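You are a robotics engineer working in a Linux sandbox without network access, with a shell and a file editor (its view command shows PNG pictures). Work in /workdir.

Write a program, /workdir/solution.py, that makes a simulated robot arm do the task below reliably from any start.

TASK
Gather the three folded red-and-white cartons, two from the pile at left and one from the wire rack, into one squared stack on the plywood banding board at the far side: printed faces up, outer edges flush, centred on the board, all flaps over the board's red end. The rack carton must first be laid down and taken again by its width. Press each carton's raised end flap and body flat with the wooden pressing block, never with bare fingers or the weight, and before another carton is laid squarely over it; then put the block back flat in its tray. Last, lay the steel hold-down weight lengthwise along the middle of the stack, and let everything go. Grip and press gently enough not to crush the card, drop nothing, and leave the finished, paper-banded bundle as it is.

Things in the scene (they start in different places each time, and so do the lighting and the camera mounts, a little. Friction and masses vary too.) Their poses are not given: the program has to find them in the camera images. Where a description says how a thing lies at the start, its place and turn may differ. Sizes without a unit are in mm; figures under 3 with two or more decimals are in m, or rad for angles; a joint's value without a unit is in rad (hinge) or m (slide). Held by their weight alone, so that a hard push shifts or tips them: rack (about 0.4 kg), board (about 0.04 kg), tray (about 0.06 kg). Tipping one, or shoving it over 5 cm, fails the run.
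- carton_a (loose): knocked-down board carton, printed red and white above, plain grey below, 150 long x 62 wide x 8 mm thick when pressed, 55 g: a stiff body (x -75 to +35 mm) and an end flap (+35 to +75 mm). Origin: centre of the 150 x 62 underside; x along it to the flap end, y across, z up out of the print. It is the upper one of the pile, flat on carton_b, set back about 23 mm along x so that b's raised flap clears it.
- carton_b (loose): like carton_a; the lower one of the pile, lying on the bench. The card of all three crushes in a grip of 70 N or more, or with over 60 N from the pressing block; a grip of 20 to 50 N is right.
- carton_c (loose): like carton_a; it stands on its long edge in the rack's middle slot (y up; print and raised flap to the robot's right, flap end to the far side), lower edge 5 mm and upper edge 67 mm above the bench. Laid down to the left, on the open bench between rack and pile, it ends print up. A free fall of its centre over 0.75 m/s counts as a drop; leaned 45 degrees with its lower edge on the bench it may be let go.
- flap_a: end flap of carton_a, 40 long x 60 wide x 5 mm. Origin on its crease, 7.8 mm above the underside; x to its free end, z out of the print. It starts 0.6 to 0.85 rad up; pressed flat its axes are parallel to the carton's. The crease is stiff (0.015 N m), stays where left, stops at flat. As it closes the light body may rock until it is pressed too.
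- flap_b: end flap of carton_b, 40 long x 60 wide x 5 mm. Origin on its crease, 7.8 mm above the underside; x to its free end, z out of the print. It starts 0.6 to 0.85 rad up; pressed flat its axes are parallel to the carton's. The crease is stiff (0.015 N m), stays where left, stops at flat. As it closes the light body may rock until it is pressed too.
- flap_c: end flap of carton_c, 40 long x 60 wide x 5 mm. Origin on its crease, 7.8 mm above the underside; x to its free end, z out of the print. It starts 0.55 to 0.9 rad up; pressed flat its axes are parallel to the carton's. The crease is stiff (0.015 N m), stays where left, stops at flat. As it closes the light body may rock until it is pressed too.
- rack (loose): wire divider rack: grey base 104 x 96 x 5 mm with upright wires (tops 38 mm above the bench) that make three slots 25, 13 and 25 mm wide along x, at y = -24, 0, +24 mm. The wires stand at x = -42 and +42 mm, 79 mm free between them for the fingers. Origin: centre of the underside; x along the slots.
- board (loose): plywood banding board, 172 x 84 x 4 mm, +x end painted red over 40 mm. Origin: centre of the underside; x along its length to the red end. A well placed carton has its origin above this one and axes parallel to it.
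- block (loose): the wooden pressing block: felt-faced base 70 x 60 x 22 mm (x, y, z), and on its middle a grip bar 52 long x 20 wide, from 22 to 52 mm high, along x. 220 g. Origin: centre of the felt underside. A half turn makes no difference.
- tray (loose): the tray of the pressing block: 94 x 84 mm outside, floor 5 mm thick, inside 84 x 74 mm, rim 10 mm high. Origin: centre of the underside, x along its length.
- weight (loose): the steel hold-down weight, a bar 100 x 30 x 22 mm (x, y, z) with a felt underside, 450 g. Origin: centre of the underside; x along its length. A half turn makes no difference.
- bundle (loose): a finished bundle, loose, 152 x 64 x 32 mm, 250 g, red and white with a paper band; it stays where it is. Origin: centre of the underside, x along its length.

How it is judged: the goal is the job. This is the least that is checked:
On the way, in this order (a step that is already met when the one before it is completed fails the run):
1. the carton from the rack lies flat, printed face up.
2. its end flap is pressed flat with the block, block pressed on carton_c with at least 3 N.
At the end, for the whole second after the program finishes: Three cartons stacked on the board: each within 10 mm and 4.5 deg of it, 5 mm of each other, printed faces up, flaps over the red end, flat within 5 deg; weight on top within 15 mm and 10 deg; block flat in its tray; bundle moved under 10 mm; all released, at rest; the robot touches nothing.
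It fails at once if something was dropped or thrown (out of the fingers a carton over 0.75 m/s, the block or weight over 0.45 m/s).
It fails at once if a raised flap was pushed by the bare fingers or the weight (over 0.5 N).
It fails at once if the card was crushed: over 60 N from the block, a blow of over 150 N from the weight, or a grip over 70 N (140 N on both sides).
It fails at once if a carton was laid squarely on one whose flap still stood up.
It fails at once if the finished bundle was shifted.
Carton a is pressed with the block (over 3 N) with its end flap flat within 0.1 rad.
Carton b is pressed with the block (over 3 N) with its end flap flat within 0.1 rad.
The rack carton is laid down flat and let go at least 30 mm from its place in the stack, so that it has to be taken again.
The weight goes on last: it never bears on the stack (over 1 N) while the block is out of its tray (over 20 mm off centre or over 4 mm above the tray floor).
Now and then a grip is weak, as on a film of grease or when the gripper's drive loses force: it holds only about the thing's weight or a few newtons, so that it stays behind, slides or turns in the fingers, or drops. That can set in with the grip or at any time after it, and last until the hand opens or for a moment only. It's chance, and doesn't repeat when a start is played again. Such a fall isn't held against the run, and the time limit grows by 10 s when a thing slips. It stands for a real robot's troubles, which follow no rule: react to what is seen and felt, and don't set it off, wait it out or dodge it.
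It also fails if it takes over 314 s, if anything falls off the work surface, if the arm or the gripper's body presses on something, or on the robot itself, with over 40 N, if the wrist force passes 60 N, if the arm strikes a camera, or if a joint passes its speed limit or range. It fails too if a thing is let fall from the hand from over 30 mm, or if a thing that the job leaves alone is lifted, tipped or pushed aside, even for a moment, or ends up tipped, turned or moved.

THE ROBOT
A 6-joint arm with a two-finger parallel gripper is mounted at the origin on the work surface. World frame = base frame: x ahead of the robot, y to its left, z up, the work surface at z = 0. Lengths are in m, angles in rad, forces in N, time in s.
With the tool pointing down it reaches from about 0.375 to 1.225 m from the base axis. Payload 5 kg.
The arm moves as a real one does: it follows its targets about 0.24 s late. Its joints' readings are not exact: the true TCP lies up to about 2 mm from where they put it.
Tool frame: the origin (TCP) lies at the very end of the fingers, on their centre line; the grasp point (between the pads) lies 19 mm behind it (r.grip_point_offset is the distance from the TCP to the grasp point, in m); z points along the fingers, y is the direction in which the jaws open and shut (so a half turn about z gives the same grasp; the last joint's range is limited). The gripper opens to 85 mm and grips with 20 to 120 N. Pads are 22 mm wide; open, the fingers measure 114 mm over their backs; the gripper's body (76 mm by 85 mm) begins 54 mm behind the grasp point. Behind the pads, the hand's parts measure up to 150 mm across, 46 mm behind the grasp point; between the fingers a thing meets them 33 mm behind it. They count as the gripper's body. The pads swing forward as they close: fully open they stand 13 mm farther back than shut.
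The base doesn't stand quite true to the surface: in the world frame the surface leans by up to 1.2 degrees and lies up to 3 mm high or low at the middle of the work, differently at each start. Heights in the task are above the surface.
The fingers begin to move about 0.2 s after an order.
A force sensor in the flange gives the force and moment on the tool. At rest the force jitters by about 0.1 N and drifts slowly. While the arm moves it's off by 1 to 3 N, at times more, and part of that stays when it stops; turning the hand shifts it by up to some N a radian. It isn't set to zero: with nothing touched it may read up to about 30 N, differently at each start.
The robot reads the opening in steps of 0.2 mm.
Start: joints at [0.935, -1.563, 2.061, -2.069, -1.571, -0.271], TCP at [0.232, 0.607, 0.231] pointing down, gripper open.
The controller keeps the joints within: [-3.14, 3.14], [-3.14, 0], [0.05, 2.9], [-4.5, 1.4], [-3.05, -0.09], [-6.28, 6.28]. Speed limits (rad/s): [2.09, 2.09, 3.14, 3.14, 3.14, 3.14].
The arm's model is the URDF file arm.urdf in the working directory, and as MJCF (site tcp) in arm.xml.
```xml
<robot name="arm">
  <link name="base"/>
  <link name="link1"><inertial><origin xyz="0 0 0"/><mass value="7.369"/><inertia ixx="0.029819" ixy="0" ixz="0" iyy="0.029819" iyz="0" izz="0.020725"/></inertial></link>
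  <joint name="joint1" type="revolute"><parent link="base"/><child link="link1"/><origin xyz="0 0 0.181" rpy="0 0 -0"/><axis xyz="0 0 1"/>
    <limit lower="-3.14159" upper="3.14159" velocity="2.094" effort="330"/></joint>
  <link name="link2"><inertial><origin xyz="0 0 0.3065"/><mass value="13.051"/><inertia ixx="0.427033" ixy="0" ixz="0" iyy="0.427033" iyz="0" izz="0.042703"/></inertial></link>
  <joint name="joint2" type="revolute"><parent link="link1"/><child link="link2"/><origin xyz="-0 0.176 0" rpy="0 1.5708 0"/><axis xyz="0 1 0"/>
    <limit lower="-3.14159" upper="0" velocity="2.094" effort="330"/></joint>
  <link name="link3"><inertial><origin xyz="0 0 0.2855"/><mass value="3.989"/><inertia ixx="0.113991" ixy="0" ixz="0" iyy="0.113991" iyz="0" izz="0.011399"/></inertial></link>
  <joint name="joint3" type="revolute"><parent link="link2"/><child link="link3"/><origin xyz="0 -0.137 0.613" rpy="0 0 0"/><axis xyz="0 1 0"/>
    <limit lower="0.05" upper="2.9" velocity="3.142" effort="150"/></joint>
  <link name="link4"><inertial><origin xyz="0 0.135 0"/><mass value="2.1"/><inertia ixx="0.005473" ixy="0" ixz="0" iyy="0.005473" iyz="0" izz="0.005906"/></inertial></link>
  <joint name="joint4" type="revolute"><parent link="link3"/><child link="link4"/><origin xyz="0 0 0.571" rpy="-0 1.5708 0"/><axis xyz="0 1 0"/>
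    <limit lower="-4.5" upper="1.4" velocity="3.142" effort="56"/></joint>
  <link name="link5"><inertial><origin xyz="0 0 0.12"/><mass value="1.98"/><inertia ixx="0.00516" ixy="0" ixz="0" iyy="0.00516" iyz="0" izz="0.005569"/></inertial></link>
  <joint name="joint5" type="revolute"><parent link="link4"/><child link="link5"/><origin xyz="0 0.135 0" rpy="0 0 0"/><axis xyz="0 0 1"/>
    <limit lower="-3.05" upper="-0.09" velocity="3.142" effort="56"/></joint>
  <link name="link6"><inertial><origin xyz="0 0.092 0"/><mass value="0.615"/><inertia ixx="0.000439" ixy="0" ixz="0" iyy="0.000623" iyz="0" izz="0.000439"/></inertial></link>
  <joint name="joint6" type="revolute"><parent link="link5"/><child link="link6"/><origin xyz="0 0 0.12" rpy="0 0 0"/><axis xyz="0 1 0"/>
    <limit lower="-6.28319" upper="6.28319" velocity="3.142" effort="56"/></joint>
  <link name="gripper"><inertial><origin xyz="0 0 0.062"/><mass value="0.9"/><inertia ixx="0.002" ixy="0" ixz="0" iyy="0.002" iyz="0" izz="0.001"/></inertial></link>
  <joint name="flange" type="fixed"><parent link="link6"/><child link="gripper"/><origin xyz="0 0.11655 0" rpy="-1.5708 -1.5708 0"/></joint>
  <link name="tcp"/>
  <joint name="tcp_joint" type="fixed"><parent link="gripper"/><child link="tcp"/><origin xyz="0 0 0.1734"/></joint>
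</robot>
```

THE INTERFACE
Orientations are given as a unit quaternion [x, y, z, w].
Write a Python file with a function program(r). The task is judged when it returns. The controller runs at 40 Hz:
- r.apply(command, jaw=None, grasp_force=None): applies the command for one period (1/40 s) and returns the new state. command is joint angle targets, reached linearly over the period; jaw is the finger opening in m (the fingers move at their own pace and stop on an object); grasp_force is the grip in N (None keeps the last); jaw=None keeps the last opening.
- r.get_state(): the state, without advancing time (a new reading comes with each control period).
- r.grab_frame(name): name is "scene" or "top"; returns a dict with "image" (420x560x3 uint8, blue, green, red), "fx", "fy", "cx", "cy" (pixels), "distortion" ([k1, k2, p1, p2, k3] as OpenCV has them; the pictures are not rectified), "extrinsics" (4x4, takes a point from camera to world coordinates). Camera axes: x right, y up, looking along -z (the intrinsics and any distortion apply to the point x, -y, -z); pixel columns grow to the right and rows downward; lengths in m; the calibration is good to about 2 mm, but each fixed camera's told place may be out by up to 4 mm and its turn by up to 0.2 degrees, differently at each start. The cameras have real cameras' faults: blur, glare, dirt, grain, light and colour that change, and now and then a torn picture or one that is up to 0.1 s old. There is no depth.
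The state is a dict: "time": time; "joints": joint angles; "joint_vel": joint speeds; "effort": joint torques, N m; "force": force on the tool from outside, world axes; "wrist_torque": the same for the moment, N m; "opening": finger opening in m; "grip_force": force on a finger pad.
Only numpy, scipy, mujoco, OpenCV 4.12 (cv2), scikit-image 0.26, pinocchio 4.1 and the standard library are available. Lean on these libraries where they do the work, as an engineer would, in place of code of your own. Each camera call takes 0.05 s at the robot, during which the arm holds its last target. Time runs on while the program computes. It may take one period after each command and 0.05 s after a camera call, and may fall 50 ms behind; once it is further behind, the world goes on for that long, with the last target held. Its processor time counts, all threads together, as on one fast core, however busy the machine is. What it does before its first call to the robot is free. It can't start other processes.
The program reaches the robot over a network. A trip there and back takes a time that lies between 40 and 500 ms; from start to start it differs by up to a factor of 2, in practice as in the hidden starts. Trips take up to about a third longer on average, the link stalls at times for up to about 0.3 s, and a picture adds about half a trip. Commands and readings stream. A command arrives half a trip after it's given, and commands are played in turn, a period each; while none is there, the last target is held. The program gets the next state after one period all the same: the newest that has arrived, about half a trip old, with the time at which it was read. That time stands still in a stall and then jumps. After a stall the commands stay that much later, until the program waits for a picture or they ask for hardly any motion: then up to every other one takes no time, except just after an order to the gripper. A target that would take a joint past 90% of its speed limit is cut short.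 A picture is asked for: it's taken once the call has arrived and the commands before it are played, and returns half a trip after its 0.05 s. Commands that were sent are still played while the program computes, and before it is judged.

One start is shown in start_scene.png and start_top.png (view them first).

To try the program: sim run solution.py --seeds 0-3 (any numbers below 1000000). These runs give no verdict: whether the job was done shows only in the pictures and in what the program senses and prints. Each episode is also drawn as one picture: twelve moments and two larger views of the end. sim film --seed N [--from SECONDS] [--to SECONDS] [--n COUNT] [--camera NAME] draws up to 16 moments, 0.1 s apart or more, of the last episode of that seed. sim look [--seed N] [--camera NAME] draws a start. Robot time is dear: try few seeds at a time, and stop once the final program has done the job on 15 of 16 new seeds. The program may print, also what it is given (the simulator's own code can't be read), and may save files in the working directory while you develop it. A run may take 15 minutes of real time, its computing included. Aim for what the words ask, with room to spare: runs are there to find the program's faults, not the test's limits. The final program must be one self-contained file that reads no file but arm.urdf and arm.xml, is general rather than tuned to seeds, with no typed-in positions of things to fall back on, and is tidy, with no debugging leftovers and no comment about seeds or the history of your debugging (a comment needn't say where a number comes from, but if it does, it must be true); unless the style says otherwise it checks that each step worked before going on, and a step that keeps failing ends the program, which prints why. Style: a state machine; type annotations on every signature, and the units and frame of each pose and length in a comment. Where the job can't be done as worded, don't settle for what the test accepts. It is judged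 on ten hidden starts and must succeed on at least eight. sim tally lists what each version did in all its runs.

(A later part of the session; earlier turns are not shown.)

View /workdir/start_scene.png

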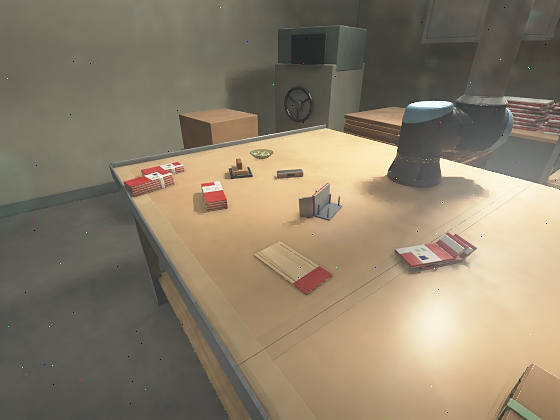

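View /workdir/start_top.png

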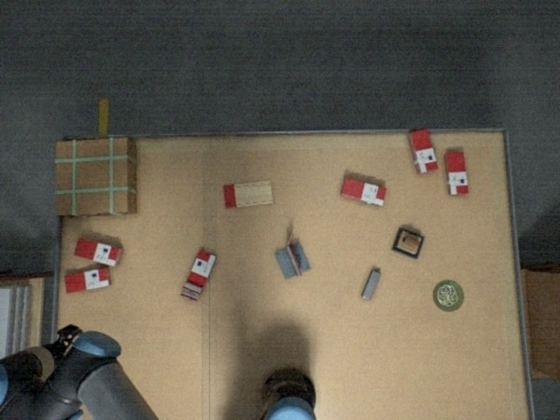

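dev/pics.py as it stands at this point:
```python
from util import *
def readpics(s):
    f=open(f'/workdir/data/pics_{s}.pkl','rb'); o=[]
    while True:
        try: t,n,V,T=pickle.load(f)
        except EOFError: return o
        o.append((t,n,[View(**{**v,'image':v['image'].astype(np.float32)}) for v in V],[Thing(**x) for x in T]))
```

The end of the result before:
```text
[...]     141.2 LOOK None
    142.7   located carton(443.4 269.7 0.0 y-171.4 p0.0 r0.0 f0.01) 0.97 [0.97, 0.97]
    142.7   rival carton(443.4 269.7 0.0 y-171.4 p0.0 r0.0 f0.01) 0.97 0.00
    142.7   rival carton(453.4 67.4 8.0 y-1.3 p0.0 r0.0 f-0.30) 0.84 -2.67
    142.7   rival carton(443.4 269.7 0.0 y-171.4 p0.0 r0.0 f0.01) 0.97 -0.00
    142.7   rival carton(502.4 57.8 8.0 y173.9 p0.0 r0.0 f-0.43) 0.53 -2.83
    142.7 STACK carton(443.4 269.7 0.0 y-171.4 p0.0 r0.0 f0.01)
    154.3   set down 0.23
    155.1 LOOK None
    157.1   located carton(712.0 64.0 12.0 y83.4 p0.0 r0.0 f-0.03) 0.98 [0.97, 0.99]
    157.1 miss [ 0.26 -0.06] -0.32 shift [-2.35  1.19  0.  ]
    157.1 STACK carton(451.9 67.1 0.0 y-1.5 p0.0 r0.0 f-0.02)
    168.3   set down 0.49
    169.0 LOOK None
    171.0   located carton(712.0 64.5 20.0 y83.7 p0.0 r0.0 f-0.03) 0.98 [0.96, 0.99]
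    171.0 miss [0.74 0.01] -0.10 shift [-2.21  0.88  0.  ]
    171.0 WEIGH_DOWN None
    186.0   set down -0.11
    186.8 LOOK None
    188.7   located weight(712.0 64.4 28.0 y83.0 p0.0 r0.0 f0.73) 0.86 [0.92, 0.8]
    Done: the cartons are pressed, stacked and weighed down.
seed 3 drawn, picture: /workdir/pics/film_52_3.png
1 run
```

View /workdir/pics/film_52_3.png

```bash
cd /workdir; cat > dev/lg.py <<'E'
import numpy as np,sys
np.set_printoptions(suppress=True,linewidth=200,precision=2)
L=np.loadtxt(f'/workdir/data/log_{sys.argv[1]}.txt'); L[:,[1,2,3,6,10,11]]*=1000
a,b,k=float(sys.argv[2]),float(sys.argv[3]),int(sys.argv[4])
S=L[(L[:,0]>a)&(L[:,0]<b)]; S[:,7:10]-=np.median(S[:8,7:10],0); S[:,13:]-=np.median(S[:8,13:],0)
print('t x y z yaw roll zfelt fx fy fz jaw open grip mx my mz')
for l in S[::k]: print(' '.join('%.2f'%v for v in l))
E
python dev/lg.py 3 135 140 4; python dev/lg.py 3 45 57 8;python dev/lg.py 3 85 92 5; sim film --seed 3 --from 48 --to 57 --n 12
```

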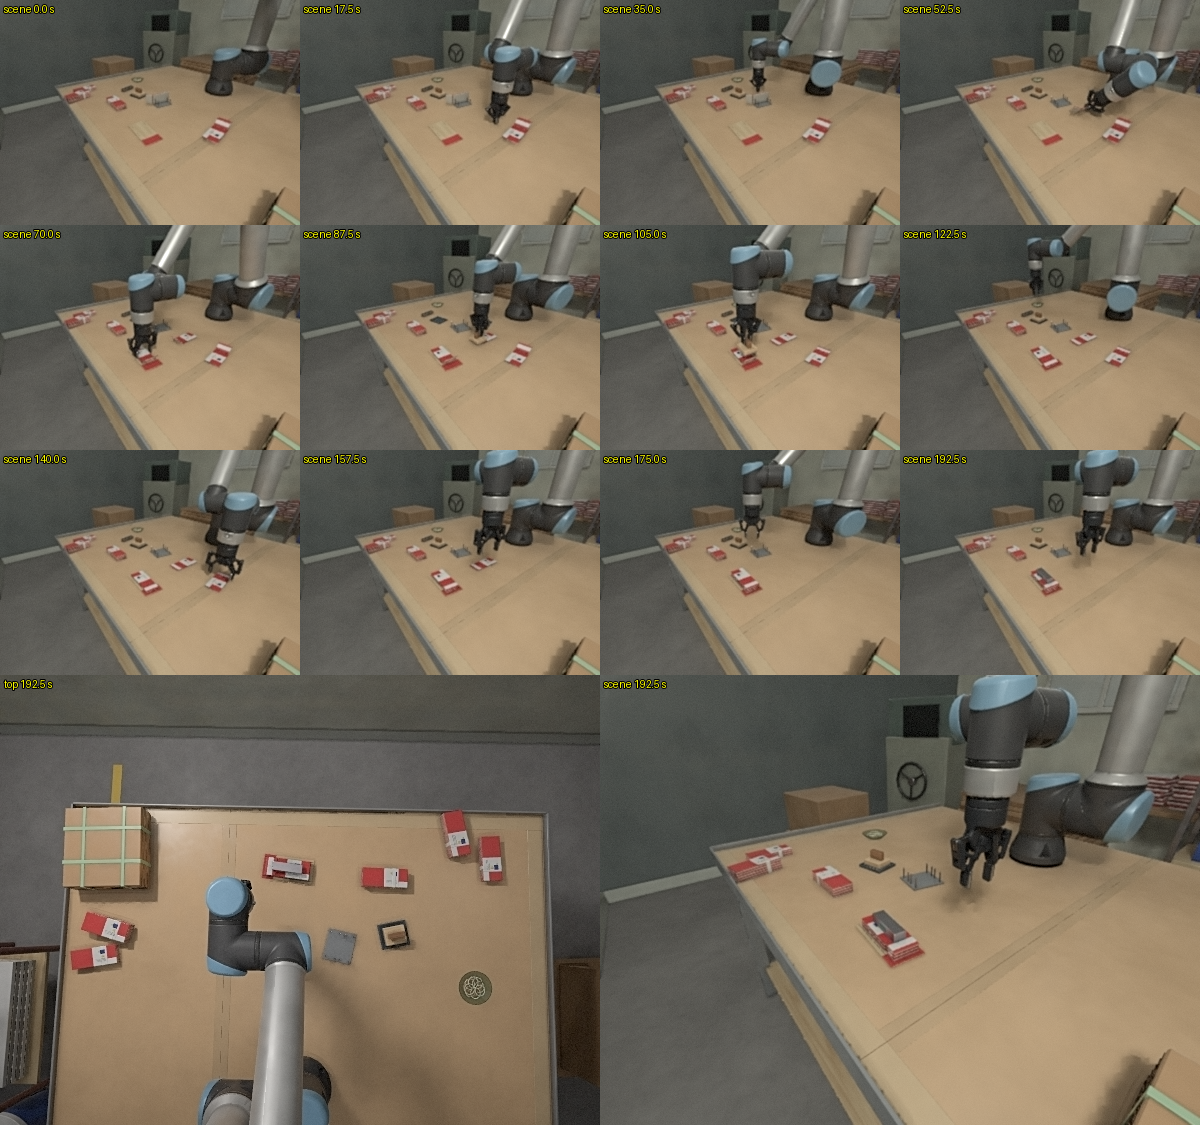

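```text
t x y z yaw roll zfelt fx fy fz jaw open grip mx my mz
135.01 573.27 177.27 140.00 1.46 0.00 140.00 -0.05 0.07 -0.20 80.00 79.90 0.00 -0.00 0.00 0.00
135.13 572.52 177.82 139.76 1.45 0.00 140.00 -0.11 0.05 0.00 80.00 79.90 0.00 -0.00 -0.00 0.00
135.23 568.41 180.85 138.44 1.41 0.00 140.00 -0.37 -0.41 0.10 80.00 79.90 0.00 0.00 0.00 0.00
135.28 559.48 187.43 135.57 1.32 0.00 140.00 0.11 0.07 -0.25 80.00 79.90 0.00 -0.00 -0.00 0.00
135.43 545.72 197.57 131.15 1.17 0.00 140.00 0.07 -0.25 -0.34 80.00 79.90 0.00 -0.00 -0.01 0.00
135.51 528.24 210.45 125.53 0.99 0.00 139.94 -0.04 -0.39 0.30 80.00 79.90 0.00 -0.03 -0.02 -0.00
135.62 508.84 224.74 119.30 0.79 0.00 139.33 -0.23 -0.80 0.57 80.00 79.90 0.00 -0.05 -0.07 0.00
135.72 489.70 238.85 113.15 0.59 0.00 137.96 -0.49 -0.06 -0.20 80.00 79.90 0.00 -0.06 -0.06 0.00
135.82 472.90 251.23 107.75 0.41 0.00 135.45 -0.15 -1.58 0.36 80.00 79.90 0.00 -0.06 -0.08 0.00
135.90 460.15 260.63 103.65 0.28 0.00 132.67 0.94 -2.54 0.30 80.00 79.90 0.00 -0.08 -0.09 -0.00
136.03 452.33 266.39 101.14 0.20 0.00 126.79 0.75 -1.66 0.42 80.00 79.90 0.00 -0.04 -0.05 0.00
136.12 449.15 268.73 100.12 0.16 0.00 121.18 1.96 -1.87 0.90 80.00 79.90 0.00 -0.01 -0.01 0.01
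136.22 448.78 269.01 100.00 0.16 0.00 115.43 1.58 -0.91 -0.17 80.00 79.90 0.00 0.02 0.02 0.00
136.33 448.78 269.01 99.39 0.16 0.00 109.77 -1.01 0.88 1.56 80.00 79.90 0.00 0.04 0.06 0.01
136.43 448.78 269.01 95.75 0.16 0.00 105.93 0.58 0.29 -0.14 80.00 79.90 0.00 0.06 0.07 0.01
136.53 448.78 269.01 87.72 0.16 0.00 102.87 1.38 -0.38 -0.17 80.00 79.90 0.00 0.04 0.08 0.01
136.62 448.78 269.01 75.38 0.16 0.00 101.36 0.42 -0.44 0.18 80.00 79.90 0.00 0.02 0.05 0.01
136.72 448.78 269.01 59.86 0.16 0.00 100.46 0.15 -0.34 0.71 80.00 79.90 0.00 0.00 0.01 0.02
136.82 448.78 269.01 42.95 0.16 0.00 99.18 0.25 -1.07 0.43 80.00 79.90 0.00 -0.01 0.00 0.01
136.93 448.78 269.01 26.71 0.16 0.00 95.25 0.72 -1.20 0.66 80.00 79.90 0.00 -0.01 -0.00 0.02
136.98 448.78 269.01 13.08 0.16 0.00 91.55 -0.72 -1.52 1.05 80.00 79.90 0.00 -0.02 0.01 0.02
137.12 448.78 269.01 3.47 0.16 0.00 78.41 0.59 -1.48 0.36 80.00 79.90 0.00 -0.02 -0.00 0.02
137.21 448.78 269.01 -1.64 0.16 0.00 66.03 -0.61 -1.46 1.08 80.00 79.90 0.00 -0.02 -0.01 0.02
137.33 448.78 269.01 -3.05 0.16 0.00 46.97 0.03 -1.95 1.28 80.00 79.90 0.00 -0.01 -0.01 0.02
137.43 448.78 269.01 -3.08 0.16 0.00 32.01 0.34 -1.14 0.68 80.00 79.90 0.00 -0.02 -0.00 0.02
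137.52 448.78 269.01 -3.08 0.16 0.00 21.12 0.88 -1.28 0.41 80.00 79.90 0.00 -0.02 -0.00 0.02
137.62 448.78 269.01 -3.08 0.16 0.00 10.62 0.79 -0.86 -0.12 80.00 79.90 0.00 -0.02 -0.01 0.02
137.72 448.78 269.01 -3.08 0.16 0.00 3.65 -0.32 -0.88 -0.32 76.50 79.90 0.00 -0.01 -0.00 0.02
137.82 448.78 269.01 -3.08 0.16 0.00 -0.06 -0.04 -0.86 0.58 69.50 79.90 0.00 -0.01 -0.01 0.02
137.93 448.78 269.01 -3.08 0.16 0.00 -1.89 0.01 -1.19 1.10 62.50 79.90 0.00 -0.02 -0.01 0.02
138.03 448.78 269.01 -3.08 0.16 0.00 -2.58 0.35 -0.64 0.71 55.50 79.90 0.00 -0.02 -0.01 0.02
138.12 448.78 269.01 -3.08 0.16 0.00 -2.88 0.20 -1.12 0.62 54.00 79.90 0.00 -0.01 -0.01 0.02
138.20 448.78 269.01 -3.08 0.16 0.00 -2.97 0.07 -1.19 0.70 54.00 77.41 0.00 -0.01 -0.02 0.02
138.32 448.78 269.01 -3.08 0.16 0.00 -3.04 0.19 -1.35 0.77 54.00 68.55 0.00 -0.01 -0.02 0.02
138.43 448.78 269.01 -3.08 0.16 0.00 -3.06 -2.76 -0.83 11.06 54.00 61.74 7.95 0.07 0.55 0.01
138.53 448.78 269.01 -2.59 0.16 0.00 -2.86 -4.96 -2.01 12.40 54.00 60.84 24.28 -0.39 1.25 0.01
138.63 448.78 269.01 1.47 0.16 0.00 -2.93 -0.10 -0.40 0.10 54.00 60.61 28.68 -0.01 -0.01 0.02
138.72 448.78 269.01 9.01 0.16 0.00 -3.07 -0.26 -0.62 0.53 54.00 61.74 4.91 -0.02 -0.01 0.02
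138.83 448.78 269.01 16.50 0.16 0.00 -3.08 0.06 -0.61 0.96 54.00 61.97 1.72 -0.01 0.03 0.03
138.92 448.78 269.01 20.46 0.16 0.00 -2.98 -0.11 -0.48 0.47 54.00 61.97 1.68 0.03 0.01 0.03
139.03 448.78 269.01 20.92 0.16 0.00 -1.60 0.01 -0.25 -0.10 54.00 61.97 1.42 0.04 0.01 0.03
139.11 449.32 268.98 20.92 0.15 0.00 1.41 0.39 -0.64 -0.47 54.00 61.97 0.70 0.01 0.01 0.03
139.23 450.21 268.88 20.92 0.15 0.00 8.58 0.68 -0.90 -0.43 59.80 54.03 0.00 -0.01 -0.01 0.02
139.33 450.21 268.88 20.92 0.15 0.00 14.21 0.40 -1.29 -0.38 66.80 54.03 0.00 -0.02 -0.00 0.02
139.43 450.21 268.88 20.92 0.15 0.00 17.60 0.51 -1.47 -0.12 73.80 54.03 0.00 -0.01 -0.00 0.02
139.52 450.21 268.88 20.92 0.15 0.00 19.36 0.18 -1.25 -0.36 80.00 54.03 0.00 -0.02 0.02 0.03
139.60 450.21 268.88 20.92 0.15 0.00 20.16 0.00 -1.29 -0.28 80.00 54.03 0.00 -0.01 0.00 0.02
139.71 450.21 268.88 20.92 0.15 0.00 20.63 -0.24 -0.95 -0.42 80.00 58.57 0.00 -0.01 -0.00 0.02
139.80 450.21 268.88 20.92 0.15 0.00 20.79 -0.40 -1.03 -0.29 80.00 65.38 0.00 -0.01 0.00 0.02
139.89 450.21 268.88 20.92 0.15 0.00 20.86 0.05 -0.67 -0.27 80.00 71.50 0.00 -0.02 0.00 0.02
t x y z yaw roll zfelt fx fy fz jaw open grip mx my mz
45.01 464.39 -120.57 80.34 -0.20 0.00 100.07 -0.44 0.43 0.95 34.00 34.05 0.00 0.03 -0.01 -0.00
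45.17 464.39 -120.57 58.09 -0.20 0.00 99.53 -0.17 -0.01 0.59 34.00 34.05 0.00 -0.01 0.01 0.01
45.42 464.39 -120.57 49.10 -0.20 0.00 89.05 -0.48 0.50 1.17 34.00 34.05 0.00 -0.02 0.03 0.02
45.61 464.39 -120.57 49.00 -0.20 0.00 71.11 -0.88 0.67 1.04 34.00 34.05 0.00 -0.03 0.03 0.02
45.77 464.39 -120.57 49.00 -0.20 0.00 57.81 0.29 -0.67 1.02 30.50 34.05 0.00 -0.03 0.02 0.01
46.02 464.39 -120.57 49.00 -0.20 0.00 50.16 -0.10 0.14 0.61 16.50 34.05 0.00 -0.04 0.02 0.00
46.21 464.39 -120.57 49.00 -0.20 0.00 49.22 -0.60 -0.06 0.67 2.50 34.05 0.00 -0.03 0.03 0.01
46.38 464.39 -120.57 49.00 -0.20 0.00 49.05 -0.31 0.03 0.69 0.00 25.65 0.00 -0.04 0.02 0.01
46.62 464.39 -120.57 49.00 -0.20 0.00 49.01 0.04 2.92 1.50 0.00 8.63 6.27 0.82 -0.16 0.03
46.78 464.39 -120.57 49.76 -0.20 0.00 48.97 -0.29 -0.08 0.53 0.00 7.26 25.70 -0.04 0.03 -0.00
47.00 464.39 -120.57 56.12 -0.20 0.00 48.97 -0.29 0.21 0.58 0.00 7.26 25.70 -0.04 0.03 0.00
47.22 464.39 -120.57 68.44 -0.20 0.00 49.16 -0.50 -0.06 0.15 0.00 7.26 25.70 -0.03 0.03 0.00
47.41 464.39 -120.57 81.69 -0.20 0.00 51.86 -0.19 0.78 -0.55 0.00 7.26 25.70 -0.03 0.03 0.00
47.62 464.39 -120.57 90.11 -0.20 0.00 60.57 -0.64 -0.05 -1.23 0.00 7.26 25.70 -0.02 0.03 0.01
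47.80 464.39 -120.57 92.00 -0.20 0.00 71.80 0.02 -0.35 -0.87 0.00 7.26 25.70 -0.03 0.03 0.01
48.02 464.15 -118.74 92.08 -0.20 -0.01 83.84 -0.25 -0.10 -0.89 0.00 7.26 25.70 -0.03 0.04 0.01
48.20 462.48 -105.84 92.61 -0.18 -0.06 89.61 -0.17 0.34 -0.26 0.00 7.26 25.70 -0.03 0.03 0.01
48.40 458.90 -78.06 93.75 -0.15 -0.18 91.57 -0.04 0.83 -0.32 0.00 7.26 25.70 -0.03 0.02 0.01
48.57 453.88 -39.22 95.35 -0.11 -0.34 92.04 -0.64 -0.56 -0.21 0.00 7.26 25.70 -0.08 0.02 0.01
48.78 448.49 2.51 97.07 -0.07 -0.51 92.52 0.38 -0.26 -0.55 0.00 7.26 25.71 0.02 -0.01 0.01
49.02 443.92 37.95 98.53 -0.03 -0.66 93.14 -0.21 -1.21 -0.72 0.00 7.26 25.72 0.39 -0.07 0.03
49.20 441.04 60.19 99.45 -0.01 -0.75 94.14 0.83 -1.31 1.02 0.00 7.26 25.73 0.75 -0.08 0.04
49.41 440.05 67.93 99.77 -0.00 -0.78 95.88 1.18 1.59 0.53 0.00 7.26 25.74 1.17 -0.07 0.05
49.61 440.00 68.28 99.48 0.00 -0.79 97.71 -0.46 0.86 1.19 0.00 7.26 25.75 1.45 -0.01 0.05
49.81 440.00 68.28 93.77 0.00 -0.79 99.00 -0.21 -0.12 -0.18 0.00 7.26 25.76 1.57 0.04 0.05
50.01 440.00 68.28 79.78 0.00 -0.79 99.47 -0.25 0.43 -0.15 0.00 7.26 25.76 1.55 0.04 0.06
50.21 440.00 68.28 62.40 0.00 -0.79 97.19 -0.50 0.46 0.74 0.00 7.26 25.76 1.52 0.04 0.05
50.42 440.00 68.28 49.05 0.00 -0.79 88.41 -0.10 0.38 1.44 0.00 7.26 25.76 1.52 0.03 0.07
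50.61 440.00 68.28 44.11 0.00 -0.79 74.34 -0.42 0.89 0.94 0.00 7.26 25.76 1.54 0.04 0.07
50.80 440.00 68.28 43.94 0.00 -0.79 59.39 -0.29 0.69 0.91 0.00 7.26 25.76 1.57 0.04 0.07
51.01 440.00 68.28 43.94 0.00 -0.79 48.48 -0.04 0.81 0.69 0.00 7.26 25.76 1.57 0.03 0.07
51.22 440.00 68.28 43.24 0.00 -0.79 44.75 -0.23 0.47 0.56 0.00 7.26 25.76 1.56 0.03 0.07
51.39 440.00 68.28 41.74 0.00 -0.79 44.10 -0.31 0.51 0.55 0.00 7.26 25.76 1.55 0.03 0.08
51.62 440.00 68.28 41.26 0.00 -0.79 43.66 -0.23 0.94 0.11 0.00 7.26 25.76 1.55 0.04 0.07
51.80 440.00 68.28 40.27 0.00 -0.79 42.60 0.13 0.65 0.29 0.00 7.26 25.76 1.55 0.03 0.07
51.98 440.00 68.28 39.28 0.00 -0.79 41.72 -0.35 0.81 0.43 0.00 7.26 25.76 1.55 0.04 0.07
52.17 440.00 68.28 38.56 0.00 -0.79 41.02 -0.19 0.81 1.10 0.00 7.26 25.76 1.55 0.04 0.07
52.42 440.00 68.28 37.51 0.00 -0.79 39.84 -0.64 1.00 0.56 0.00 7.26 25.76 1.55 0.04 0.08
52.61 440.00 68.28 36.65 0.00 -0.79 39.05 -0.65 1.00 0.78 0.00 7.26 25.76 1.55 0.03 0.07
52.82 440.00 68.28 35.83 0.00 -0.79 38.19 -0.41 0.56 1.02 0.00 7.26 25.76 1.54 0.03 0.07
53.02 440.00 68.28 35.44 0.00 -0.79 37.25 0.10 0.67 0.70 0.00 7.26 25.76 1.55 0.04 0.06
53.18 440.00 68.28 35.44 0.00 -0.79 36.52 -0.62 0.69 0.38 0.00 7.26 25.76 1.55 0.04 0.06
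53.41 440.00 68.28 35.44 0.00 -0.79 35.67 -0.41 0.50 0.92 0.00 7.26 25.76 1.55 0.04 0.07
53.61 440.00 68.28 35.33 0.00 -0.79 35.46 -0.35 0.78 0.36 0.00 7.26 25.76 1.54 0.04 0.07
53.81 440.00 68.28 35.03 0.00 -0.79 35.43 -0.29 0.98 0.81 0.00 7.26 25.76 1.53 0.05 0.07
53.98 440.00 68.28 34.92 0.00 -0.79 35.41 -0.21 0.50 0.79 0.00 7.26 25.77 1.50 0.05 0.07
54.21 440.00 68.28 35.39 0.00 -0.79 35.21 -0.71 1.66 2.88 0.00 7.26 25.89 1.25 0.12 0.00
54.42 440.00 68.28 35.39 0.00 -0.79 35.07 -0.77 1.92 4.64 21.26 7.26 26.05 1.00 0.22 -0.10
54.61 440.00 68.28 35.39 0.00 -0.79 35.09 -1.21 1.27 4.13 22.00 7.26 25.93 1.05 0.19 -0.07
54.81 440.00 68.28 35.39 0.00 -0.79 35.28 -0.38 0.11 1.33 22.00 15.21 0.10 1.46 0.03 0.07
55.02 440.00 68.61 35.39 0.00 -0.79 35.36 -0.29 0.65 1.09 22.00 22.02 0.08 1.47 0.04 0.06
55.21 440.00 70.88 35.39 0.00 -0.79 35.37 -0.19 0.38 1.14 22.00 22.02 0.08 1.47 0.04 0.07
55.40 440.00 75.80 35.39 0.00 -0.79 35.38 -0.33 0.64 1.04 22.00 22.02 0.08 1.47 0.03 0.07
55.60 440.00 82.77 35.39 0.00 -0.79 35.37 -0.50 0.05 1.16 22.00 22.02 0.08 1.45 0.03 0.06
55.80 440.00 90.38 35.39 0.00 -0.79 35.36 -0.17 -0.12 0.54 22.00 22.02 0.08 1.46 0.03 0.06
55.97 440.00 97.01 35.39 0.00 -0.79 35.36 -0.02 0.17 0.39 22.00 22.02 0.08 1.47 0.04 0.07
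56.21 440.00 101.39 35.39 0.00 -0.79 35.36 -0.08 -0.02 0.23 22.00 22.02 0.08 1.48 0.04 0.05
56.39 440.00 103.14 35.39 0.00 -0.79 35.37 0.45 0.29 1.23 22.00 22.02 0.00 1.43 0.04 0.06
56.62 440.00 103.32 35.57 0.00 -0.79 35.38 0.08 0.84 0.54 22.00 22.02 0.00 1.44 0.03 0.08
56.80 440.00 105.65 49.60 0.00 -0.79 35.39 0.09 0.36 0.99 22.00 22.02 0.00 1.44 0.04 0.06
56.98 440.00 110.65 79.57 0.00 -0.79 35.41 -0.02 -0.15 0.82 22.00 22.02 0.00 1.44 0.04 0.06
t x y z yaw roll zfelt fx fy fz jaw open grip mx my mz
85.01 491.94 66.30 53.74 -0.02 0.00 71.60 0.50 0.05 -0.05 12.00 19.52 24.74 0.00 -0.00 -0.00
85.13 493.38 66.26 49.44 -0.02 0.00 69.38 0.06 0.01 -0.29 12.00 19.52 24.74 0.00 0.00 0.00
85.26 494.19 66.25 45.82 -0.02 0.00 66.41 0.45 0.06 0.69 12.00 19.52 24.74 -0.00 -0.02 0.00
85.37 494.56 66.24 43.15 -0.02 0.00 63.23 0.50 0.84 0.26 12.00 19.52 24.74 0.01 -0.02 0.01
85.47 494.71 66.23 41.53 -0.02 0.00 59.92 0.60 0.32 0.53 12.00 19.52 24.75 0.00 0.01 -0.00
85.58 494.78 66.23 40.83 -0.02 0.00 55.85 -0.09 -0.02 -0.05 12.00 19.52 24.75 -0.00 0.01 0.00
85.75 494.79 66.23 40.72 -0.02 0.00 50.22 0.16 -0.55 -0.50 12.00 19.52 24.76 -0.01 0.03 -0.00
85.87 494.79 66.23 40.72 -0.02 0.00 46.87 0.44 0.43 0.68 12.00 19.52 24.76 -0.01 -0.00 0.01
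85.98 494.79 66.23 40.72 -0.02 0.00 44.21 0.27 -0.04 0.71 12.00 19.52 24.76 0.00 0.01 0.01
86.08 494.79 66.23 40.72 -0.02 0.00 42.60 -0.02 0.18 0.35 12.00 19.52 24.75 0.01 0.02 0.01
86.24 494.79 66.23 40.72 -0.02 0.00 41.21 0.46 0.56 0.15 12.00 19.52 24.76 0.01 0.01 0.00
86.38 494.79 66.23 40.50 -0.02 0.00 40.80 0.56 0.24 0.21 12.00 19.52 24.76 0.01 0.02 0.00
86.42 494.79 66.23 40.27 -0.02 0.00 40.74 0.58 0.42 0.49 12.00 19.52 24.76 0.02 0.02 0.01
86.61 494.79 66.23 40.05 -0.02 0.00 40.62 0.40 -0.02 0.23 12.00 19.52 24.76 0.02 0.03 0.01
86.72 494.79 66.23 39.99 -0.02 0.00 40.57 0.06 0.31 0.20 12.00 19.52 24.76 0.02 0.03 0.01
86.88 494.79 66.23 39.88 -0.02 0.00 40.42 0.23 0.34 0.20 12.00 19.52 24.76 0.03 0.02 0.01
87.01 494.79 66.23 39.65 -0.02 0.00 40.19 0.52 0.30 0.21 12.00 19.52 24.75 0.03 -0.01 0.01
87.08 494.79 66.23 39.50 -0.02 0.00 40.06 0.46 0.45 0.35 12.00 19.52 24.76 0.03 -0.01 0.01
87.25 494.79 66.23 39.31 -0.02 0.00 39.89 0.46 0.55 0.81 12.00 19.52 24.76 0.04 -0.01 0.01
87.36 494.79 66.23 39.19 -0.02 0.00 39.76 0.31 0.18 0.60 12.00 19.52 24.76 0.05 -0.02 0.00
87.49 494.79 66.23 39.03 -0.02 0.00 39.57 0.64 0.10 0.44 12.00 19.52 24.76 0.05 -0.02 0.01
87.63 494.79 66.23 38.81 -0.02 0.00 39.38 0.35 0.17 0.58 12.00 19.52 24.77 0.04 -0.03 0.01
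87.75 494.79 66.23 38.66 -0.02 0.00 39.23 0.75 0.02 0.61 12.00 19.52 24.77 0.05 -0.02 0.01
87.88 494.79 66.23 38.55 -0.02 0.00 39.14 0.14 0.60 2.77 12.00 19.52 25.08 0.12 0.16 0.01
87.99 494.79 66.23 38.48 -0.02 0.00 39.06 -0.80 0.89 6.28 12.00 19.52 25.60 0.25 0.61 0.01
88.13 494.79 66.23 39.38 -0.02 0.00 38.96 -2.84 1.65 11.21 12.00 19.52 26.23 0.39 1.18 0.01
88.25 494.82 66.23 42.62 -0.02 0.00 38.90 -3.98 1.82 14.59 12.00 19.52 26.66 0.48 1.59 0.02
88.34 494.36 66.24 44.03 -0.02 0.00 38.87 -3.50 1.21 14.71 12.00 19.52 26.73 0.40 1.41 -0.01
88.50 490.46 66.33 44.03 -0.02 0.00 38.99 -1.45 1.02 6.58 12.00 19.52 25.75 0.23 0.74 0.01
88.62 481.37 66.54 44.03 -0.02 0.00 39.88 1.03 -0.02 -0.27 12.00 19.52 24.77 0.01 -0.01 0.00
88.74 467.74 66.86 44.03 -0.02 0.00 41.05 0.58 0.19 -0.58 12.00 19.52 24.76 0.00 -0.00 -0.00
88.87 451.78 67.23 44.03 -0.02 0.00 42.52 1.47 0.17 -0.60 12.00 19.52 24.77 -0.00 -0.04 0.00
89.01 436.37 67.59 44.03 -0.02 0.00 43.49 1.47 0.17 -0.42 12.00 19.52 24.77 0.00 -0.09 0.01
89.13 424.27 67.87 44.03 -0.02 0.00 43.75 1.16 -0.12 -0.77 12.00 19.52 24.77 0.00 -0.08 0.01
89.26 417.17 68.03 44.03 -0.02 0.00 43.95 1.67 0.82 -1.06 12.00 19.52 24.77 -0.01 -0.09 -0.00
89.38 414.93 68.09 44.01 -0.02 0.00 44.05 1.82 -0.51 -0.61 12.00 19.52 24.77 0.00 -0.05 0.01
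89.50 414.85 68.09 41.47 -0.02 0.00 44.10 1.45 -0.33 0.38 12.00 19.52 24.77 0.01 -0.02 0.00
89.63 414.85 68.09 40.03 -0.02 0.00 44.10 1.53 -0.51 -0.31 12.00 19.52 24.77 0.00 0.03 -0.00
89.76 414.85 68.09 40.03 -0.02 0.00 44.03 0.71 -0.04 -1.19 12.00 19.52 24.77 0.01 0.06 0.01
89.88 414.85 68.09 40.03 -0.02 0.00 43.99 0.71 0.10 -0.03 12.00 19.52 24.77 0.01 0.05 0.00
90.00 414.85 68.09 40.03 -0.02 0.00 43.11 0.73 0.23 0.15 12.00 19.52 24.77 0.00 0.02 0.00
90.13 414.85 68.09 40.03 -0.02 0.00 41.33 0.88 0.35 -0.29 12.00 19.52 24.77 0.01 -0.01 0.01
90.26 414.85 68.09 39.99 -0.02 0.00 40.43 0.73 0.01 0.11 12.00 19.52 24.77 -0.00 -0.02 0.00
90.38 414.85 68.09 39.76 -0.02 0.00 40.10 0.46 0.02 0.44 12.00 19.52 24.77 0.00 -0.02 0.00
90.51 414.85 68.09 39.54 -0.02 0.00 39.97 0.83 0.12 0.36 12.00 19.52 24.77 -0.00 -0.03 0.01
90.63 414.85 68.09 39.34 -0.02 0.00 39.93 1.08 -0.19 0.47 12.00 19.52 24.77 0.00 -0.03 0.00
90.75 414.85 68.09 39.27 -0.02 0.00 39.85 1.00 0.22 0.60 12.00 19.52 24.77 0.00 -0.03 0.00
90.85 414.85 68.09 39.16 -0.02 0.00 39.72 1.00 0.07 0.35 12.00 19.52 24.77 0.01 -0.02 0.00
91.00 414.85 68.09 38.96 -0.02 0.00 39.48 0.71 -0.07 0.27 12.00 19.52 24.77 -0.00 -0.01 0.00
91.12 414.85 68.09 38.74 -0.02 0.00 39.30 0.89 0.35 0.03 12.00 19.52 24.77 0.01 -0.02 0.00
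91.24 414.85 68.09 38.61 -0.02 0.00 39.18 0.60 -0.21 -0.02 12.00 19.52 24.77 -0.00 -0.02 0.00
91.35 414.85 68.09 38.49 -0.02 0.00 39.06 -0.56 0.30 3.17 12.00 19.52 25.06 0.06 0.32 0.01
91.46 414.85 68.09 39.30 -0.02 0.00 39.02 -3.33 0.94 9.62 12.00 19.52 25.96 0.24 1.08 0.02
91.60 414.85 68.09 43.13 -0.02 0.00 38.97 -6.27 0.78 17.41 12.00 19.52 27.00 0.42 1.93 0.03
91.72 414.85 68.09 53.51 -0.02 0.00 38.94 -8.61 1.54 22.70 12.00 19.52 27.74 0.55 2.54 0.05
91.88 414.85 68.09 67.04 -0.02 0.00 39.02 0.17 0.11 6.46 12.00 19.52 25.70 0.14 0.20 0.03
picture: /workdir/pics/part_0_3.png
```

View /workdir/pics/part_0_3.png

```bash
cd /workdir/dev; python - <<'E'
from pics import *
P=readpics(3); rows=[]
for V,T in ((P[0][2],[P[0][3][3]]),(P[0][2],[P[0][3][5]]),(P[1][2],P[1][3]),(P[2][2],P[2][3][1:]),(P[2][2],P[2][3][:1])):
    rows.append(np.vstack([crop(V[0],T,40,4,False),crop(V[0],T,40,4),crop(V[1],T,40,4,False),crop(V[1],T,40,4)]))
cv2.imwrite('../pics/t.png',np.hstack(rows))
E
python lg.py 3 124 130.5 5
```

View /workdir/pics/t.png

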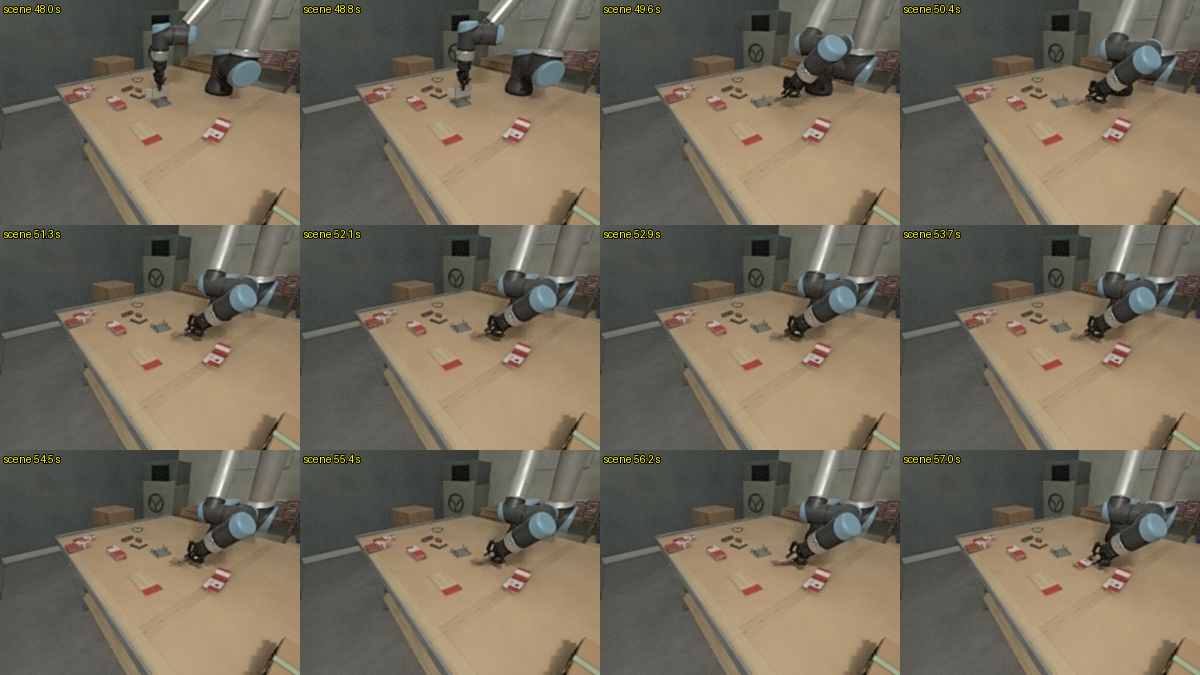

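```text
t x y z yaw roll zfelt fx fy fz jaw open grip mx my mz
124.03 461.80 -358.08 134.09 1.74 0.00 139.87 0.21 0.78 -0.76 80.00 71.96 0.00 0.03 -0.02 -0.00
124.16 485.55 -318.82 130.89 1.72 0.00 139.40 0.33 0.02 -0.18 80.00 79.90 0.00 -0.01 0.00 0.00
124.28 513.35 -272.90 127.13 1.69 0.00 138.41 0.28 -1.32 -0.05 80.00 79.90 0.00 -0.03 0.02 0.00
124.40 543.85 -222.50 123.02 1.65 0.00 136.89 -0.85 -1.36 -1.26 80.00 79.90 0.00 -0.03 0.03 0.01
124.53 575.51 -170.18 118.75 1.62 0.00 134.39 -0.75 -1.35 -0.58 80.00 79.90 0.00 -0.03 0.03 0.01
124.65 606.69 -118.66 114.54 1.58 0.00 131.58 -0.96 -2.02 -1.00 80.00 79.90 0.00 -0.02 0.01 0.00
124.76 635.78 -70.59 110.61 1.55 0.00 128.55 -0.46 -1.16 1.33 80.00 79.90 0.00 0.01 -0.00 0.01
124.91 661.35 -28.33 107.16 1.52 0.00 123.84 0.21 0.46 0.29 80.00 79.90 0.00 0.04 -0.02 0.01
125.03 682.26 6.22 104.34 1.50 0.00 120.12 -0.67 0.90 -0.17 80.00 79.90 0.00 0.07 -0.05 0.00
125.16 697.81 31.92 102.24 1.48 0.00 115.87 0.69 -0.04 -1.07 80.00 79.90 0.00 0.10 -0.08 0.00
125.27 707.84 48.50 100.88 1.47 0.00 112.60 1.08 2.88 0.04 80.00 79.90 0.00 0.13 -0.09 0.00
125.33 712.90 56.86 100.20 1.47 0.00 110.73 1.88 1.13 -1.31 80.00 79.90 0.00 0.13 -0.10 0.00
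125.52 714.35 59.25 100.01 1.47 0.00 106.16 1.54 2.41 -0.03 80.00 79.90 0.00 0.18 -0.11 0.00
125.65 714.40 59.33 99.92 1.47 0.00 103.60 -0.42 1.31 -0.84 80.00 79.90 0.00 0.22 -0.14 0.02
125.77 714.40 59.33 97.00 1.47 0.00 102.07 1.45 1.12 -0.50 80.00 79.90 0.00 0.16 -0.10 0.01
125.90 714.40 59.33 87.59 1.47 0.00 100.90 0.86 1.42 -0.48 80.00 79.90 0.00 0.15 -0.11 -0.00
126.03 714.40 59.33 71.60 1.47 0.00 100.34 0.05 0.14 -0.70 80.00 79.90 0.00 0.13 -0.08 0.00
126.14 714.40 59.33 51.53 1.47 0.00 99.86 0.25 0.83 -0.53 80.00 79.90 0.00 0.09 -0.06 0.00
126.27 714.40 59.33 31.26 1.47 0.00 97.39 0.29 -0.09 0.16 80.00 79.90 0.00 0.09 -0.06 0.01
126.38 714.40 59.33 14.70 1.47 0.00 90.89 0.01 -0.93 0.46 80.00 79.90 0.00 0.07 -0.06 0.00
126.53 714.40 59.33 4.56 1.47 0.00 76.33 0.42 -0.21 0.29 80.00 79.90 0.00 0.08 -0.06 0.00
126.64 714.40 59.33 1.08 1.47 0.00 60.00 0.21 0.24 0.39 80.00 79.90 0.00 0.08 -0.06 0.00
126.78 714.40 59.33 0.92 1.47 0.00 39.87 0.75 0.29 -0.16 80.00 79.90 0.00 0.08 -0.06 -0.00
126.90 714.40 59.33 0.92 1.47 0.00 23.16 0.04 1.04 -0.79 80.00 79.90 0.00 0.09 -0.06 0.00
127.02 714.40 59.33 0.92 1.47 0.00 11.72 0.06 0.33 -1.01 80.00 79.90 0.00 0.07 -0.06 0.01
127.12 714.40 59.33 0.92 1.47 0.00 5.95 0.09 1.06 -0.57 71.25 79.90 0.00 0.09 -0.06 0.00
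127.24 714.40 59.33 0.92 1.47 0.00 2.67 0.46 0.30 -0.27 62.50 79.90 0.00 0.08 -0.05 -0.00
127.37 714.40 59.33 0.92 1.47 0.00 1.51 0.04 0.78 -0.32 54.00 79.90 0.00 0.08 -0.06 0.00
127.53 714.40 59.33 0.92 1.47 0.00 1.07 0.51 0.40 -0.90 54.00 79.45 0.00 0.08 -0.05 0.00
127.63 714.40 59.33 0.92 1.47 0.00 0.97 0.53 0.65 -0.18 54.00 72.64 0.00 0.08 -0.06 0.01
127.78 714.40 59.33 0.92 1.47 0.00 0.93 0.11 0.83 -0.34 54.00 62.20 0.00 0.08 -0.06 0.01
127.88 714.40 59.33 2.27 1.47 0.00 1.21 -1.62 0.90 5.59 54.00 60.84 25.59 0.15 0.56 0.01
128.02 714.40 59.33 8.71 1.47 0.00 1.21 -1.32 0.79 5.21 54.00 60.84 25.61 0.16 0.54 0.01
128.16 714.40 59.33 12.83 1.47 0.00 1.21 -1.09 0.81 5.56 54.00 60.84 25.61 0.17 0.54 0.01
128.28 713.69 59.17 12.92 1.47 0.00 1.31 1.52 0.73 0.16 54.00 60.61 26.80 0.12 -0.22 0.00
128.41 711.24 58.64 12.92 1.46 0.00 3.21 0.82 0.98 -1.40 54.00 60.61 27.18 0.08 -0.05 0.00
128.52 711.22 58.63 12.50 1.46 0.00 7.06 -0.35 0.89 -1.48 54.00 60.61 27.19 0.08 -0.06 0.00
128.64 711.22 58.63 9.71 1.46 0.00 10.58 0.50 0.84 -1.62 54.00 60.61 27.19 0.08 -0.07 0.01
128.78 711.22 58.63 5.55 1.46 0.00 12.14 0.52 0.82 -1.80 54.00 60.61 27.19 0.08 -0.05 0.01
128.90 711.22 58.63 2.82 1.46 0.00 12.56 0.61 0.99 -1.94 54.00 60.61 27.19 0.06 -0.05 0.00
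129.01 711.22 58.63 2.42 1.46 0.00 12.11 0.92 0.64 -1.62 54.00 60.61 27.19 0.07 -0.06 -0.00
129.12 711.22 58.63 2.42 1.46 0.00 10.37 1.33 1.05 -1.18 54.00 60.61 27.19 0.08 -0.06 0.00
129.28 711.22 58.63 2.42 1.46 0.00 6.26 -1.29 0.96 13.03 54.00 60.16 7.24 0.13 0.35 0.01
129.39 711.22 58.63 2.42 1.46 0.00 4.70 0.77 1.38 -0.83 54.00 63.33 0.00 0.07 -0.02 0.00
129.48 711.22 58.63 2.42 1.46 0.00 3.34 0.46 0.55 -0.20 54.00 61.74 3.56 0.07 -0.17 0.00
129.66 711.22 58.63 2.33 1.46 0.00 2.66 0.69 0.29 -0.22 54.00 61.74 3.62 0.07 -0.15 0.01
129.78 711.22 58.63 2.83 1.46 0.00 2.84 -2.92 0.74 8.51 64.11 60.61 25.02 0.17 0.82 0.01
129.86 711.22 58.63 2.83 1.46 0.00 2.84 -3.15 0.60 8.64 72.86 60.61 25.04 0.16 0.87 0.01
130.03 711.22 58.63 2.83 1.46 0.00 2.82 -3.29 0.92 9.28 80.00 60.61 25.12 0.17 0.99 0.02
130.13 711.22 58.63 2.83 1.46 0.00 2.86 -2.43 0.74 7.14 80.00 60.61 25.26 0.15 0.70 0.01
130.28 711.22 58.63 2.83 1.46 0.00 2.81 0.36 0.49 -0.80 80.00 64.47 0.00 0.08 -0.05 -0.01
130.38 711.22 58.63 2.83 1.46 0.00 2.78 0.59 0.52 -0.48 80.00 71.96 0.00 0.08 -0.06 0.01
```

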